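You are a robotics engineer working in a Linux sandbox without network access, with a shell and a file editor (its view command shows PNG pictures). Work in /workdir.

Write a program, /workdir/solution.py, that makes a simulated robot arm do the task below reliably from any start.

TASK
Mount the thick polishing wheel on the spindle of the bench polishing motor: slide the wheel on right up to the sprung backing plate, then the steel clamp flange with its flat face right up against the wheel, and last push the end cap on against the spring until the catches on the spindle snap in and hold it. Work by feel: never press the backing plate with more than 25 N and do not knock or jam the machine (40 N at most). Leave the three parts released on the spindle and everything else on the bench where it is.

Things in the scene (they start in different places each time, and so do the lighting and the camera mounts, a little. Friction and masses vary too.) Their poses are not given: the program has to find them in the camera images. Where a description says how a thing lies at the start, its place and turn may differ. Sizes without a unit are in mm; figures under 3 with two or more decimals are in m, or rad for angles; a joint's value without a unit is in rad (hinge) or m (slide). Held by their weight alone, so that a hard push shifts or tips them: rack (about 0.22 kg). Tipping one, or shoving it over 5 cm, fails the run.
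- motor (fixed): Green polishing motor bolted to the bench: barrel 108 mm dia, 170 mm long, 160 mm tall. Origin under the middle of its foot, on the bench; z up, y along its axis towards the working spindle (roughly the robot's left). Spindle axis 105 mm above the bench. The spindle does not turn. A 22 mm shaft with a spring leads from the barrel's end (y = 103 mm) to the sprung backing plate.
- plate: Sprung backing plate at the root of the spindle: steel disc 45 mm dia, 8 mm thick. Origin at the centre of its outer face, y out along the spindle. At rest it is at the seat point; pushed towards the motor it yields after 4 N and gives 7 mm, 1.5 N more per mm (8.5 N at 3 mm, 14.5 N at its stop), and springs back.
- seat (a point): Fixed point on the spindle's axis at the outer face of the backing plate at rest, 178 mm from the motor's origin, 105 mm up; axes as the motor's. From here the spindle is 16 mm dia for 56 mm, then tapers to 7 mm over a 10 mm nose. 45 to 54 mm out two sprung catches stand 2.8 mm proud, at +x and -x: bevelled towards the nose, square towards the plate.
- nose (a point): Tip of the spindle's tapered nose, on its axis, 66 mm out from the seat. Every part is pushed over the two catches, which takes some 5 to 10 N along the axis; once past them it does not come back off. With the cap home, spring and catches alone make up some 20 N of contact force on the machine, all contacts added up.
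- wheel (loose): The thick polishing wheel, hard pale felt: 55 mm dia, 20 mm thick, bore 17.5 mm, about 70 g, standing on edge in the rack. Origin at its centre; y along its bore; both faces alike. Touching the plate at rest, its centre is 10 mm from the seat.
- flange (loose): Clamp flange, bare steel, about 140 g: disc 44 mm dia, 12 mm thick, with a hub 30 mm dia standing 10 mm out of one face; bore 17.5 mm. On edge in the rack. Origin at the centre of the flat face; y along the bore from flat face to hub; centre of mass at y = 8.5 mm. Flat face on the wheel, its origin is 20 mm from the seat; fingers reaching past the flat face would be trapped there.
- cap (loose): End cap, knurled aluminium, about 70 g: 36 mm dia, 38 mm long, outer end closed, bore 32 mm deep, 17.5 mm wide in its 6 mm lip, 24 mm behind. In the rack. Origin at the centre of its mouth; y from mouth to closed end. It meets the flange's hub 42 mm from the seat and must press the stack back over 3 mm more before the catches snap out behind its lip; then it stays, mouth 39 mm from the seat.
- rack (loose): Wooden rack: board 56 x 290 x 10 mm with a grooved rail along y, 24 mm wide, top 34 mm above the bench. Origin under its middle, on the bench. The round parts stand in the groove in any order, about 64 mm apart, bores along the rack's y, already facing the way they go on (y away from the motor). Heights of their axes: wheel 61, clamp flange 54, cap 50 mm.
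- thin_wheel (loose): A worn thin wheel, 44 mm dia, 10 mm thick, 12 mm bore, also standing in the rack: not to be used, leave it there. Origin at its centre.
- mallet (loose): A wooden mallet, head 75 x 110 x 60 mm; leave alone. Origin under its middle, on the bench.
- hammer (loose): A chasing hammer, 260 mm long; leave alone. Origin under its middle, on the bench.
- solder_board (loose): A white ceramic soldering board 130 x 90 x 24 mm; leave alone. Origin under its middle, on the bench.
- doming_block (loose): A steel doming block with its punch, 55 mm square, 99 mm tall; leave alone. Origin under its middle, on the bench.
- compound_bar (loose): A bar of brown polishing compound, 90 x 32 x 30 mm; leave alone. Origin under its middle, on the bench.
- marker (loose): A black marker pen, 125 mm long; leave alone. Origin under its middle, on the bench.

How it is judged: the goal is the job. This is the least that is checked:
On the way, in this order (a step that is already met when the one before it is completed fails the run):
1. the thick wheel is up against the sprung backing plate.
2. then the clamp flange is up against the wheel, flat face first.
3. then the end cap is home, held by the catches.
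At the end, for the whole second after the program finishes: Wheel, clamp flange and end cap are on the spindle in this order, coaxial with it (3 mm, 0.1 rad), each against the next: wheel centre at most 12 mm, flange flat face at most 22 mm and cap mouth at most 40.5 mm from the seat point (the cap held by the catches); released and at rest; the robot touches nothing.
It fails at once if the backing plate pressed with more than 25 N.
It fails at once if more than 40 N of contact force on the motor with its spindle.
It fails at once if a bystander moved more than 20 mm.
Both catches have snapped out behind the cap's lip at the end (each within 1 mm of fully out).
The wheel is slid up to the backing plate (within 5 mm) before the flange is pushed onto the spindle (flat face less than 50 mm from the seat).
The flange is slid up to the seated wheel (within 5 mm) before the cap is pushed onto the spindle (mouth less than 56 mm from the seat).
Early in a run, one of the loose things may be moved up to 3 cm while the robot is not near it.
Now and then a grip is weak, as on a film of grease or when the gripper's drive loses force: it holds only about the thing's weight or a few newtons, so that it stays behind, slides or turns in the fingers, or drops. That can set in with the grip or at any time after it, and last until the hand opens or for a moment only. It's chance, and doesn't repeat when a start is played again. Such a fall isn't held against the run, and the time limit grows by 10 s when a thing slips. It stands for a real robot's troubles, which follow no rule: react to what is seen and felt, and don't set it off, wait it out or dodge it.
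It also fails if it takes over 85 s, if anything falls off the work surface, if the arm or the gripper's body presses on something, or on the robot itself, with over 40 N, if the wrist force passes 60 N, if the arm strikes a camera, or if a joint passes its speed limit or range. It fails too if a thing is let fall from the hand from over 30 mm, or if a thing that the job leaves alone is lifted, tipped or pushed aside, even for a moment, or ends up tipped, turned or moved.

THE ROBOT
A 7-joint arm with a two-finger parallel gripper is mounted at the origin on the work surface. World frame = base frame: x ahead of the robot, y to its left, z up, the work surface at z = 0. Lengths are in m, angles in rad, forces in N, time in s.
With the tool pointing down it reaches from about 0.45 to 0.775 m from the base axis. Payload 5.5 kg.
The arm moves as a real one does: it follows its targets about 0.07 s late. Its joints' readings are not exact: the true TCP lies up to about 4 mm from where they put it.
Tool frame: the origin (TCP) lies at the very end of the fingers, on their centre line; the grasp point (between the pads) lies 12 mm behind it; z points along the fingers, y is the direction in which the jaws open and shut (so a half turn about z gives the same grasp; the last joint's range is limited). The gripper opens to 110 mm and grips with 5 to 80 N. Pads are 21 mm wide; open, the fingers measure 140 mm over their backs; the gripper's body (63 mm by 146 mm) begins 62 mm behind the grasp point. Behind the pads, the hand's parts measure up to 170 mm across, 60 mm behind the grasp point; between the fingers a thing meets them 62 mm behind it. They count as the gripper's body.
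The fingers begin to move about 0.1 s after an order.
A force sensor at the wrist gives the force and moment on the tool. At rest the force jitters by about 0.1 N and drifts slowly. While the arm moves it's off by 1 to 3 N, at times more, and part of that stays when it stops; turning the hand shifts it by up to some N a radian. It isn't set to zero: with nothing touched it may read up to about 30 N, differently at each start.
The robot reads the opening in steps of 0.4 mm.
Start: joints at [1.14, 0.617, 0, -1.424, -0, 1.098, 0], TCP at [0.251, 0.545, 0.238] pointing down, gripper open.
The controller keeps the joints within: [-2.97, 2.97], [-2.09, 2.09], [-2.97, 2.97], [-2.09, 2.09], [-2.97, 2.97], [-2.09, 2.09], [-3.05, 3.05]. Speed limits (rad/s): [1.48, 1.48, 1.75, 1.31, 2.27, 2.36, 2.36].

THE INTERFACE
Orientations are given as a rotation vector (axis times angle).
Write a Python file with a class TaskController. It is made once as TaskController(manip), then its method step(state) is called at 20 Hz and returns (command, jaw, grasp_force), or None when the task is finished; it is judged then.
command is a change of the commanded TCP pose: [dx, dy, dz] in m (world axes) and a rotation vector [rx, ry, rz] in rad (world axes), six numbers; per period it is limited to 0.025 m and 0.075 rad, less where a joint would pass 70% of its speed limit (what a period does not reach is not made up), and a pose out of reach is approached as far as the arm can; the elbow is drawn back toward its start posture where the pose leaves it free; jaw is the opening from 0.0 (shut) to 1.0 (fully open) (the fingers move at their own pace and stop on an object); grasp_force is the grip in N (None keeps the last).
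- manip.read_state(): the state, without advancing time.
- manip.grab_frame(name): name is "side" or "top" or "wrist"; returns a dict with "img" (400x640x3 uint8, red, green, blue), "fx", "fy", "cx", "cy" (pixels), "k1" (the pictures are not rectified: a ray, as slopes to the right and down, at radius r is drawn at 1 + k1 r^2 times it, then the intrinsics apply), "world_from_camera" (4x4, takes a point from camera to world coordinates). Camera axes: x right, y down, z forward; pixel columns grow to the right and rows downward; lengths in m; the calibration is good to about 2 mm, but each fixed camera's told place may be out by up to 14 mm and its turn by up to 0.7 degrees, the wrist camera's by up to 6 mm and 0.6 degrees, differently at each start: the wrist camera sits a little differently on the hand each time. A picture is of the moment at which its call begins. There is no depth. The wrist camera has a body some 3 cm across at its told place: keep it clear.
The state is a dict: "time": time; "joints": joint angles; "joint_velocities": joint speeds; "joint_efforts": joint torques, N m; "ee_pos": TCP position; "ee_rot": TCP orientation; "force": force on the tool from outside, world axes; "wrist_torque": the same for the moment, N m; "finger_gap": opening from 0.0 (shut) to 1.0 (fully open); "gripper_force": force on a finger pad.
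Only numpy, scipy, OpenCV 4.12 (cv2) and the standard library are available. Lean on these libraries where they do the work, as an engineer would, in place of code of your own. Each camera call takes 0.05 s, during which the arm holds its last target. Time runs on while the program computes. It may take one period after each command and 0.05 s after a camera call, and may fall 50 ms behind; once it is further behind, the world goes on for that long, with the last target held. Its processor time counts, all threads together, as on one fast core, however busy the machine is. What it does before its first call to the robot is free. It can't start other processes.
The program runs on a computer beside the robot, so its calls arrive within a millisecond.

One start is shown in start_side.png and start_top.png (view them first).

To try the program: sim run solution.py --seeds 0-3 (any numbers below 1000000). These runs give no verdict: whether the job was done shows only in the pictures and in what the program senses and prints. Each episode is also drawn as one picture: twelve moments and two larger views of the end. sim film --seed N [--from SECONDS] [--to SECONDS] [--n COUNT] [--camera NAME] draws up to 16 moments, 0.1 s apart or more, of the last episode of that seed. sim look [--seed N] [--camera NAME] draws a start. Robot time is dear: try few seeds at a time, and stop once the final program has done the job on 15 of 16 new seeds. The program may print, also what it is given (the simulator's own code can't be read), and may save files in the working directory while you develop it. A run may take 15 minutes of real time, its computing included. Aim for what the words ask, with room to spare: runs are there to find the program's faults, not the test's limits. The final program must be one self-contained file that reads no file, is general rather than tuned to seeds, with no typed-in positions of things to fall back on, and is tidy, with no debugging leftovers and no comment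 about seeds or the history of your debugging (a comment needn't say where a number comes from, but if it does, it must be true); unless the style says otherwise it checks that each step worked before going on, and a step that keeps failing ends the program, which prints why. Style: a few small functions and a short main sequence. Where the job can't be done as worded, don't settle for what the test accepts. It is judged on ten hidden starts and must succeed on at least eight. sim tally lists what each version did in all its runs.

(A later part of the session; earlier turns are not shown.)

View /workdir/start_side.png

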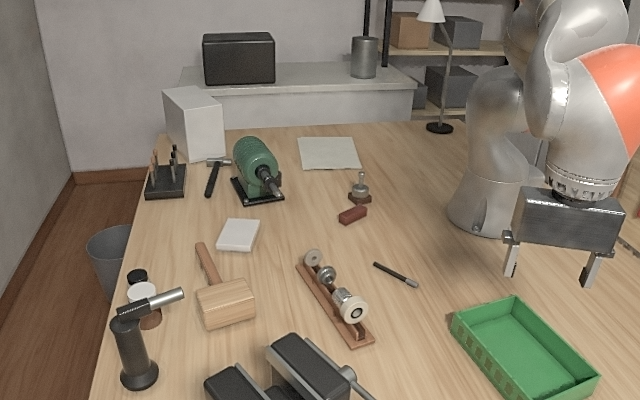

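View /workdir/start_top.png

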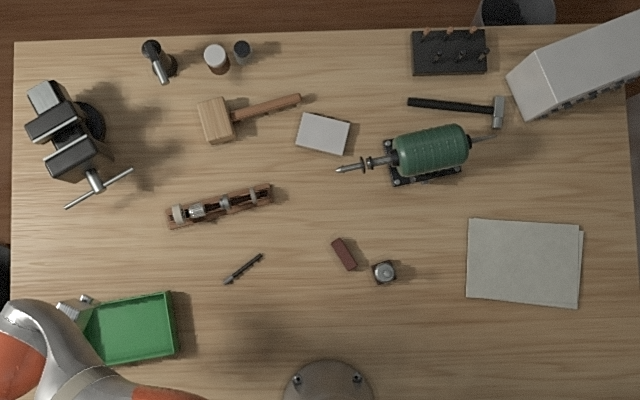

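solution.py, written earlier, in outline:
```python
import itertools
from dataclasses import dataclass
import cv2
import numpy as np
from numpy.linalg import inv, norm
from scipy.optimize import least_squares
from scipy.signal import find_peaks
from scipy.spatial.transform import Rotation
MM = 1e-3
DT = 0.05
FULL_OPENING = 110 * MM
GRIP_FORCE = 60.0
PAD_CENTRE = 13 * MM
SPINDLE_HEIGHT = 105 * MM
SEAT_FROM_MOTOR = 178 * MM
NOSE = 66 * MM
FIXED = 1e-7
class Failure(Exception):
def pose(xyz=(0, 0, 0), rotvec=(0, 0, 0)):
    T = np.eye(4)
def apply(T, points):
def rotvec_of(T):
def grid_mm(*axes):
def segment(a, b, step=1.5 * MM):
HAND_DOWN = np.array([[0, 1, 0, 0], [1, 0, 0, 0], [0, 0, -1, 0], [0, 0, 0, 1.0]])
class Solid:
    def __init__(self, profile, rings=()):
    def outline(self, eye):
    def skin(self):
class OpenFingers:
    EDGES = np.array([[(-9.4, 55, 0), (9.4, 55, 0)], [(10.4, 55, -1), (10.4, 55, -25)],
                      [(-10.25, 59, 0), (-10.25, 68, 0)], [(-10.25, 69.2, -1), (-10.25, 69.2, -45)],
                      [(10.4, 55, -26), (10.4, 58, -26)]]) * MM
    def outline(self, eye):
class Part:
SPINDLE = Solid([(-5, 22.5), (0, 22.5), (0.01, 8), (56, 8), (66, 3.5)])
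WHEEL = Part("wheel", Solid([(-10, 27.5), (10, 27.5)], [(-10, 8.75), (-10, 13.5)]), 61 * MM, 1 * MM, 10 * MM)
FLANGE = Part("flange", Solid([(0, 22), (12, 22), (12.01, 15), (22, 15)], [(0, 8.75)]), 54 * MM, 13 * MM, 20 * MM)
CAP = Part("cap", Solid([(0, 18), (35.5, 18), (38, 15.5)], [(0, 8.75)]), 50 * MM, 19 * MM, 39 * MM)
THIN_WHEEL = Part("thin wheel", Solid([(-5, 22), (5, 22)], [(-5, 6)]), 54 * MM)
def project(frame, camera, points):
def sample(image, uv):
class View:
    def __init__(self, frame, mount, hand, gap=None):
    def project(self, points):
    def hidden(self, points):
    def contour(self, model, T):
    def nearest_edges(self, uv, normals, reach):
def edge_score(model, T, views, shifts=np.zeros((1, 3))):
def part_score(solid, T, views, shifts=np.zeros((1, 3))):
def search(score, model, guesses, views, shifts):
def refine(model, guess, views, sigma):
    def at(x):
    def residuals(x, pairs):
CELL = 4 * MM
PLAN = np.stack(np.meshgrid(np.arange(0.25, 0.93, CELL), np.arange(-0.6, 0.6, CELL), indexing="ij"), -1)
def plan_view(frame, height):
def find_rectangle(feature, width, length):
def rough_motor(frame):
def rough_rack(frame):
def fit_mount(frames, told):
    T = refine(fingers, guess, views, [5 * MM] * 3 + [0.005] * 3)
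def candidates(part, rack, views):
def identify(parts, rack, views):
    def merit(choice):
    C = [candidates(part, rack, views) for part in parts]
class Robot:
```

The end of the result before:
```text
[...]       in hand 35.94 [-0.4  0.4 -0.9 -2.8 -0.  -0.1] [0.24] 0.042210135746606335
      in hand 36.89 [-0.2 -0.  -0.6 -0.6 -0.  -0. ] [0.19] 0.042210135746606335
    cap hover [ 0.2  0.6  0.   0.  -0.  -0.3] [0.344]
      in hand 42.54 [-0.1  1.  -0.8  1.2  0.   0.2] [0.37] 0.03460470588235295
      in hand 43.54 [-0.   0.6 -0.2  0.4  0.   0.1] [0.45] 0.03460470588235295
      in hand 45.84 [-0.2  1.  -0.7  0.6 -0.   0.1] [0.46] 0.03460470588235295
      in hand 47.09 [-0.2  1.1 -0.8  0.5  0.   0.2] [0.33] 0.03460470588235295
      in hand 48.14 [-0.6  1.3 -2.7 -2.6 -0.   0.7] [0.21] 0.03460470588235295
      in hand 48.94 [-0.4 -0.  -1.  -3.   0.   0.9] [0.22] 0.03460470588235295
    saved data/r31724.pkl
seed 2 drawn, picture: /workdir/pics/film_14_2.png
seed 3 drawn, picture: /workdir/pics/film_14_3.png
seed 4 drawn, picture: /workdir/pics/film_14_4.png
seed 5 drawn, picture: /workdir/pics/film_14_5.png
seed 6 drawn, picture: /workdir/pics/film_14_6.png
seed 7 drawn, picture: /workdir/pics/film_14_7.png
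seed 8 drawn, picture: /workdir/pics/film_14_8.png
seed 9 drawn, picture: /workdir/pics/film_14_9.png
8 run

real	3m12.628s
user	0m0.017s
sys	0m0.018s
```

```bash
cd /workdir; cat > dev/plot.py <<'E'
import pickle,sys,cv2,numpy as np
from scipy.spatial.transform import Rotation as R
rows=[]
for n in sys.argv[1:]:
    D=pickle.load(open(f'data/r{n}.pkl','rb'));L=[s for s,_ in D['log']]
    t=np.array([s['time'] for s in L]);F=np.array([s['force'] for s in L]);F-=F[(t>6)&(t<8)].mean(0)
    W=1900;im=np.full((220,W,3),255,np.uint8);T=max(t[-1],55)
    for v in(-10,-5,0,5,10,15):cv2.line(im,(0,130-v*7),(W,130-v*7),(220,220,220))
    for s in range(0,int(T),2):cv2.putText(im,str(s),(int(s/T*W),215),0,.35,(0,0,0))
    for y,c in((F[:,0],(0,0,255)),(F[:,1],(0,160,0)),(F[:,2],(255,0,0)),(np.array([s['gripper_force'] for s in L])/4,(0,0,0)),(np.array([s['finger_gap'] for s in L])*11-12,(0,160,255))):
        cv2.polylines(im,[np.c_[t/T*W,130-y*7].astype(np.int32)],False,c,1,cv2.LINE_AA)
    cv2.putText(im,n,(3,15),0,.5,(0,0,0));rows.append(im)
cv2.imwrite('m2.png',np.vstack(rows))
E
python3 dev/plot.py 53787 43457 56772 22111 61177 64380 27835 31724
```

View /workdir/m2.png

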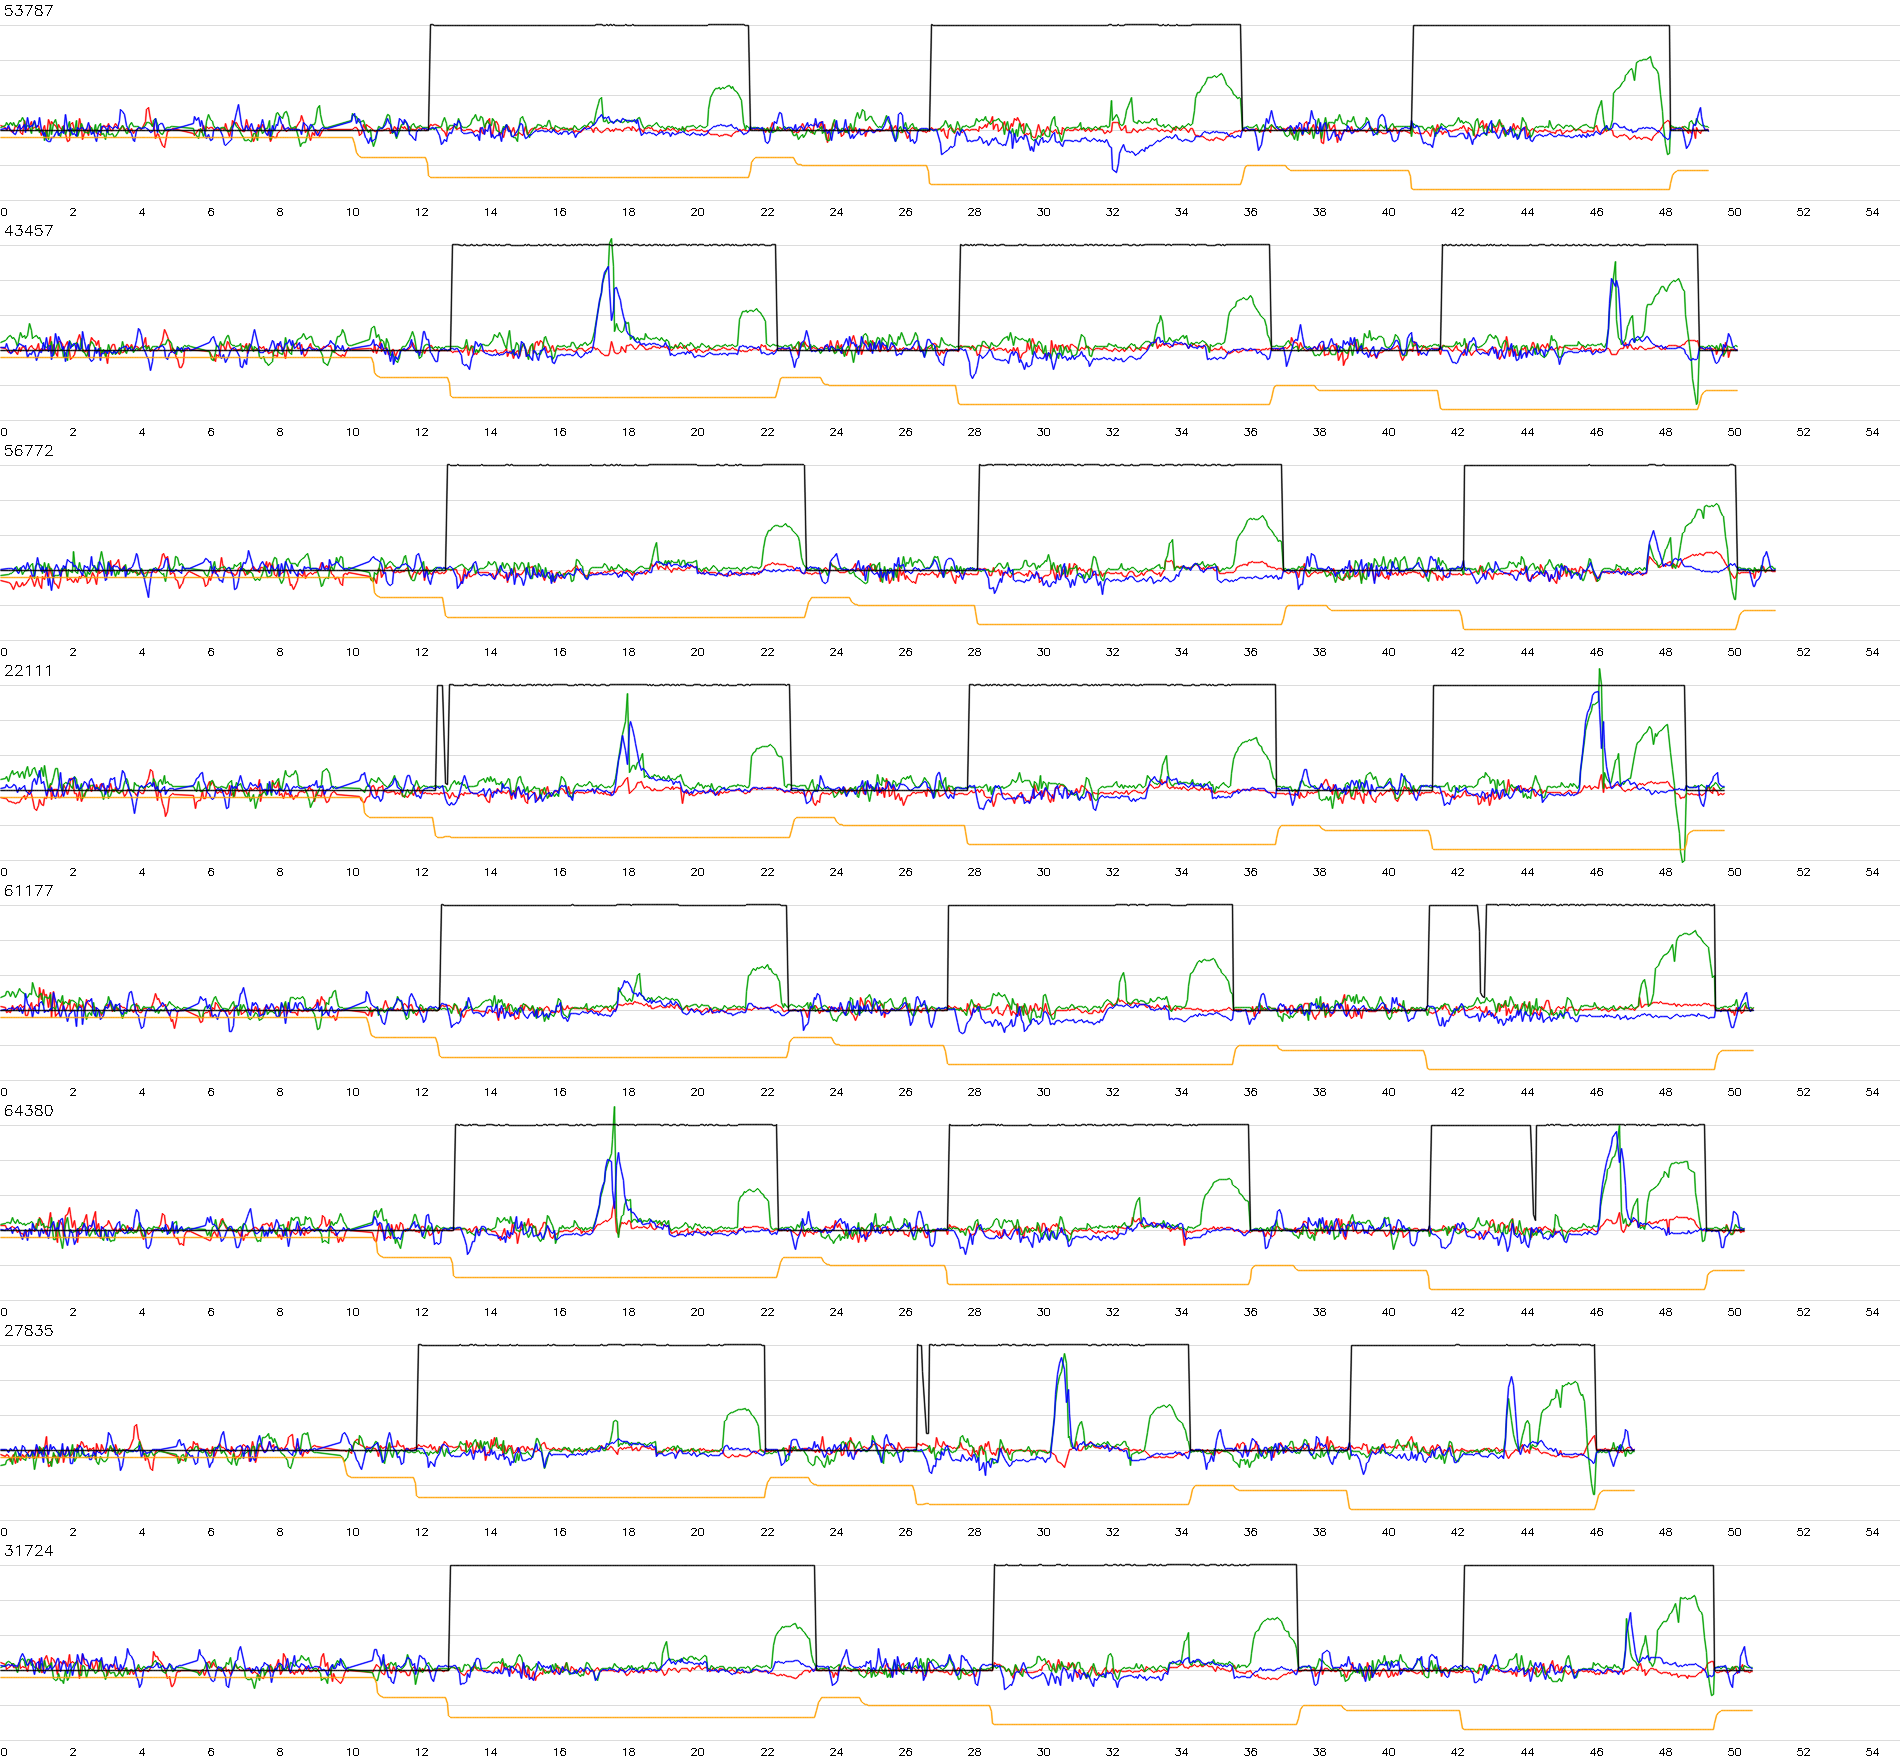

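```bash
cd /workdir; cat > dev/t6.py <<'E'
import sys;sys.path.insert(0,'.')
from solution import *
import pickle
np.set_printoptions(precision=2,suppress=True,linewidth=160)
for n,a,b in((22111,12.4,13),(61177,42.4,43),(64380,44,44.5),(27835,26.2,26.9)):
    D=pickle.load(open(f'data/r{n}.pkl','rb'));print([(round(s['time'],2),round(s['gripper_force'],1),round(s['finger_gap']*110,1)) for s,_ in D['log'] if a<s['time']<b])
rows=[]
for n,ts in((53787,(15.57,30.97,44.57)),(31724,(17.49,32.59,45.84))):
    D=pickle.load(open(f'data/r{n}.pkl','rb'));r=[]
    for t,part in zip(ts,(WHEEL,FLANGE,CAP)):
        f=min(D['frames'],key=lambda f:abs(f['st']['time']-t))
        v=View(f,D['mount'],np.eye(4),f['st']['finger_gap']*.11)
        T=inv(above(np.eye(4),0,part.grip_at,-PAD_CENTRE))
        im=cv2.resize(f['img'][...,::-1],None,fx=5,fy=5,interpolation=cv2.INTER_CUBIC);im=np.clip(im*1.5,0,255).astype(np.uint8)
        uv=v.contour(part.solid,T)[1]
        for u in uv: cv2.circle(im,tuple(np.rint((u+.5)*5-.5).astype(int)),1,(0,255,0),-1)
        c=(uv.mean(0)*5).astype(int);r.append(im[c[1]-320:c[1]+320,c[0]-330:c[0]+330])
    rows.append(np.hstack(r))
cv2.imwrite('m.png',np.vstack(rows))
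E
python3 dev/t6.py
```

View /workdir/m.png

```text
[(12.41, 0.0, 81.0), (12.46, 0.0, 81.0), (12.51, 0.0, 81.0), (12.56, 0.0, 71.9), (12.61, 0.0, 55.1), (12.66, 60.0, 52.5), (12.71, 60.0, 52.5), (12.76, 60.0, 52.5), (12.81, 60.0, 52.5), (12.91, 3.8, 53.6), (12.96, 3.3, 53.6)]
[(42.42, 60.0, 34.6), (42.47, 60.0, 34.6), (42.52, 60.0, 34.6), (42.57, 60.0, 34.6), (42.67, 60.0, 34.6), (42.72, 60.0, 34.6), (42.77, 60.0, 34.6), (42.82, 44.9, 35.0), (42.87, 10.0, 35.0), (42.92, 7.4, 35.4), (42.97, 7.2, 35.4)]
[(44.04, 60.0, 34.6), (44.09, 60.0, 34.6), (44.14, 60.0, 34.6), (44.19, 60.0, 34.6), (44.24, 60.0, 34.6), (44.29, 60.0, 34.6), (44.34, 44.9, 35.0), (44.39, 8.7, 35.0), (44.44, 5.6, 35.4), (44.49, 60.0, 34.6)]
[(26.22, 0.0, 70.0), (26.27, 0.0, 70.0), (26.32, 0.0, 70.0), (26.37, 0.0, 70.0), (26.42, 0.0, 70.0), (26.47, 0.0, 60.8), (26.52, 0.0, 44.1), (26.57, 60.0, 42.2), (26.62, 60.0, 42.2), (26.67, 60.0, 42.2), (26.72, 44.9, 42.2), (26.82, 9.7, 43.0), (26.87, 9.5, 43.0)]
```

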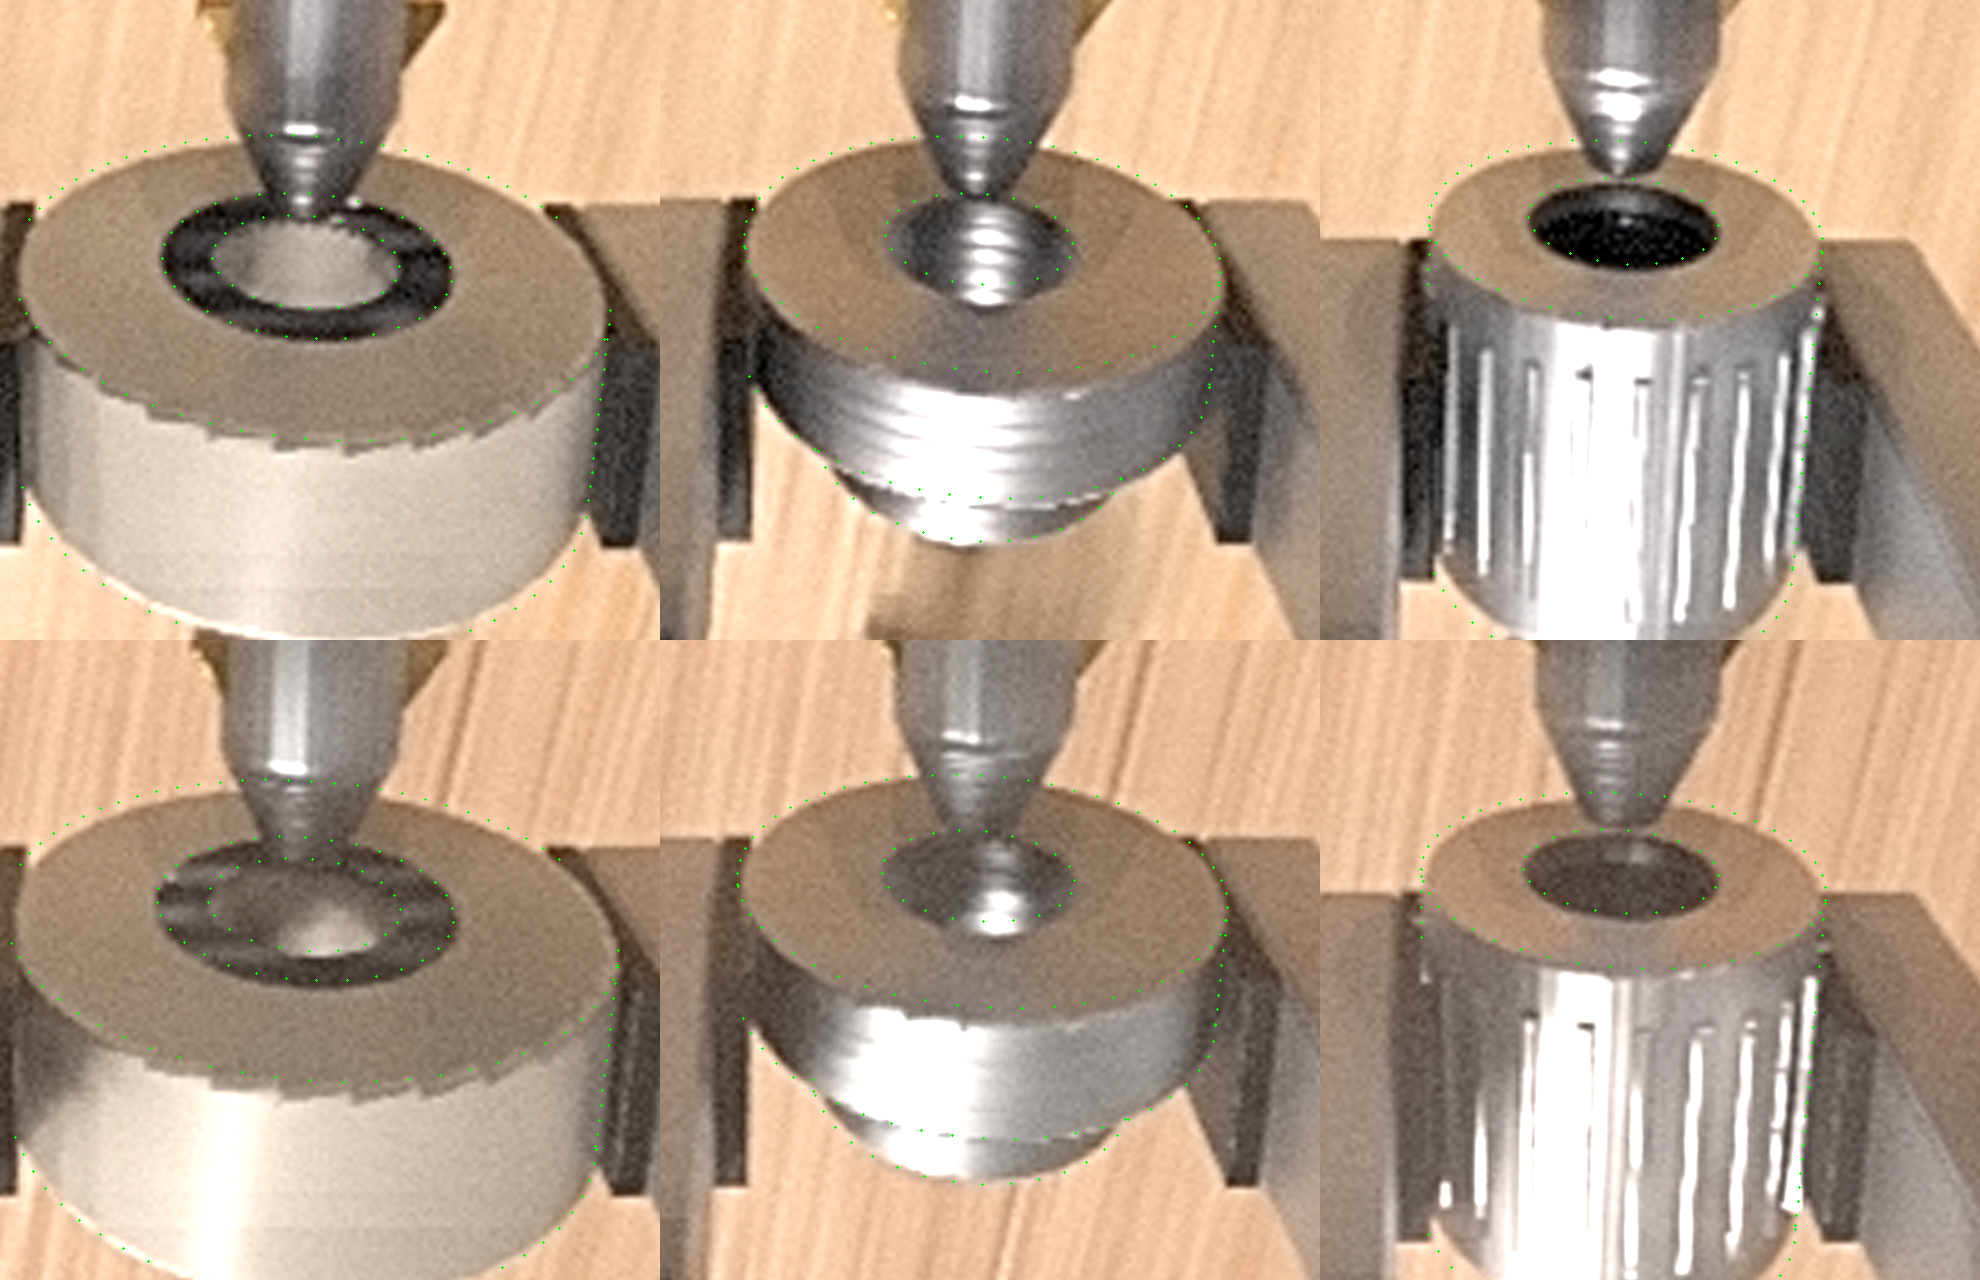

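```bash
cd /workdir; cat > dev/t7.py <<'E'
import sys;sys.path.insert(0,'.')
from solution import *
import pickle,glob
np.set_printoptions(precision=2,suppress=True,linewidth=160)
tool=lambda f:pose(f['st']['ee_pos'],f['st']['ee_rot'])
data={WHEEL:[],FLANGE:[],CAP:[]}
for fn in sorted(glob.glob('data/r*.pkl')):
    D=pickle.load(open(fn,'rb'));F=[f for f in D['frames'] if f['name']=='wrist']
    V=lambda f:View(f,D['mount'],tool(f),f['st']['finger_gap']*.11)
    gi=[i for i in range(1,len(F)) if F[i]['st']['gripper_force']>1 and F[i-1]['st']['gripper_force']<1]
    for part,i in zip(data,gi):
        T=tool(F[i])@inv(above(np.eye(4),0,part.grip_at,-PAD_CENTRE));T[2,3]=part.rack_height
        views=[V(F[k]) for k in (4,5,i-1,i)]
        T=refine(part.solid,T,views,[3*MM,3*MM,3*MM,.003,FIXED,.01]);data[part].append([T,views,V(F[i+2]),tool(F[i+2])@inv(tool(F[i]))])
for part,runs in data.items():
    S=part.solid;rings=S.rings;par=np.zeros((len(rings),2))
    def adj(p,par):
        r=np.hypot(p[:,0],p[:,2]);d=np.abs(p[:,1,None]-rings[:,0])+np.abs(r[:,None]-rings[:,1]);k=d.argmin(1);on=d.min(1)<1e-6
        q=p.copy();q[:,1]+=on*par[k,0]*MM;q[:,[0,2]]*=((r+on*par[k,1]*MM)/r)[:,None];return q
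    X=np.zeros((len(runs),3))
    for reach in(3,2,2,1.5):
        obs=[]
        for j,(T,views,vh,M) in enumerate(runs):
            for v,TT in [(v,T) for v in views]+[(vh,M@T)]*(j not in(0,1,5,7)):
                p,uv,n=v.contour(S,TT)
                if len(p): uv=v.project(apply(TT,adj(p,par)+X[j]*MM));obs.append((j,v,TT,p,n,*v.nearest_edges(uv,n,reach)))
        def res(x):
            par=x[:rings.size].reshape(-1,2);X=x[rings.size:].reshape(-1,3)
            return np.concatenate([w*((v.project(apply(T,adj(p,par)+X[j]*MM))-e)*n).sum(1) for j,v,T,p,n,e,w in obs]+[par.ravel()*.3])
        x=least_squares(res,np.r_[par.ravel(),X.ravel()],loss='cauchy',f_scale=.4,max_nfev=10).x;par=x[:rings.size].reshape(-1,2);X=x[rings.size:].reshape(-1,3)
    print(part.name);print(np.c_[rings*1e3,rings*1e3+par]);print(np.array([T[2,3]*1e3 for T,*_ in runs])+X[:,2])
E
ls data; python3 dev/t7.py
```

```text
a550.pkl
a622.pkl
r22111.pkl
r27835.pkl
r31724.pkl
r43457.pkl
r53787.pkl
r56772.pkl
r60185.pkl
r61177.pkl
r64380.pkl
wheel
[[-10.    27.5   -9.72  27.09]
 [ 10.    27.5    9.93  26.75]
 [-10.     8.75 -10.13   8.54]
 [-10.    13.5  -10.25  13.59]]
[60.71 62.32 62.14 61.75 62.03 61.44 63.16 63.05 61.48]
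flange
[[ 0.   22.    0.06 21.7 ]
 [12.   22.   11.82 21.18]
 [12.01 15.   12.39 15.17]
 [22.   15.   21.65 14.31]
 [ 0.    8.75 -0.1   9.09]]
[56.49 56.4  56.9  56.17 56.44 56.56 57.13 56.56 55.59]
cap
[[ 0.   18.    0.31 17.1 ]
 [35.5  18.   34.61 17.54]
 [38.   15.5  38.2  13.88]
 [ 0.    8.75  0.13  8.3 ]]
[52.17 53.8  53.59 53.47 54.05 53.88 51.3  50.33 53.5 ]
```

```bash
cd /workdir; python3 - <<'E'
s=open('dev/t7.py').read()
s=s.replace("[3*MM,3*MM,3*MM,.003,FIXED,.01]);data","[3*MM,3*MM,FIXED,FIXED,FIXED,.01]);data").replace("T[2,3]=part.rack_height","T[2,3]=part.rack_height+.0004").replace("+[par.ravel()*.3])","+[par.ravel()*.3,np.repeat(X[:,2],200)*.5])")
open('dev/t7.py','w').write(s)
E
python3 dev/t7.py
```

```text
wheel
[[-10.    27.5   -9.61  27.31]
 [ 10.    27.5    9.83  27.05]
 [-10.     8.75 -10.02   8.61]
 [-10.    13.5  -10.17  13.68]]
[61.37 61.47 61.43 61.46 61.52 61.38 61.82 61.59 61.43]
flange
[[ 0.   22.    0.29 22.14]
 [12.   22.   11.84 21.93]
 [12.01 15.   12.07 15.59]
 [22.   15.   21.67 15.02]
 [ 0.    8.75  0.12  9.22]]
[54.47 54.52 54.63 54.45 54.5  54.49 54.52 54.53 54.44]
cap
[[ 0.   18.    0.46 17.63]
 [35.5  18.   34.83 17.67]
 [38.   15.5  37.65 14.86]
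 [ 0.    8.75  0.51  8.59]]
[50.47 50.53 50.55 50.56 50.52 50.43 50.45 50.37 50.51]
```

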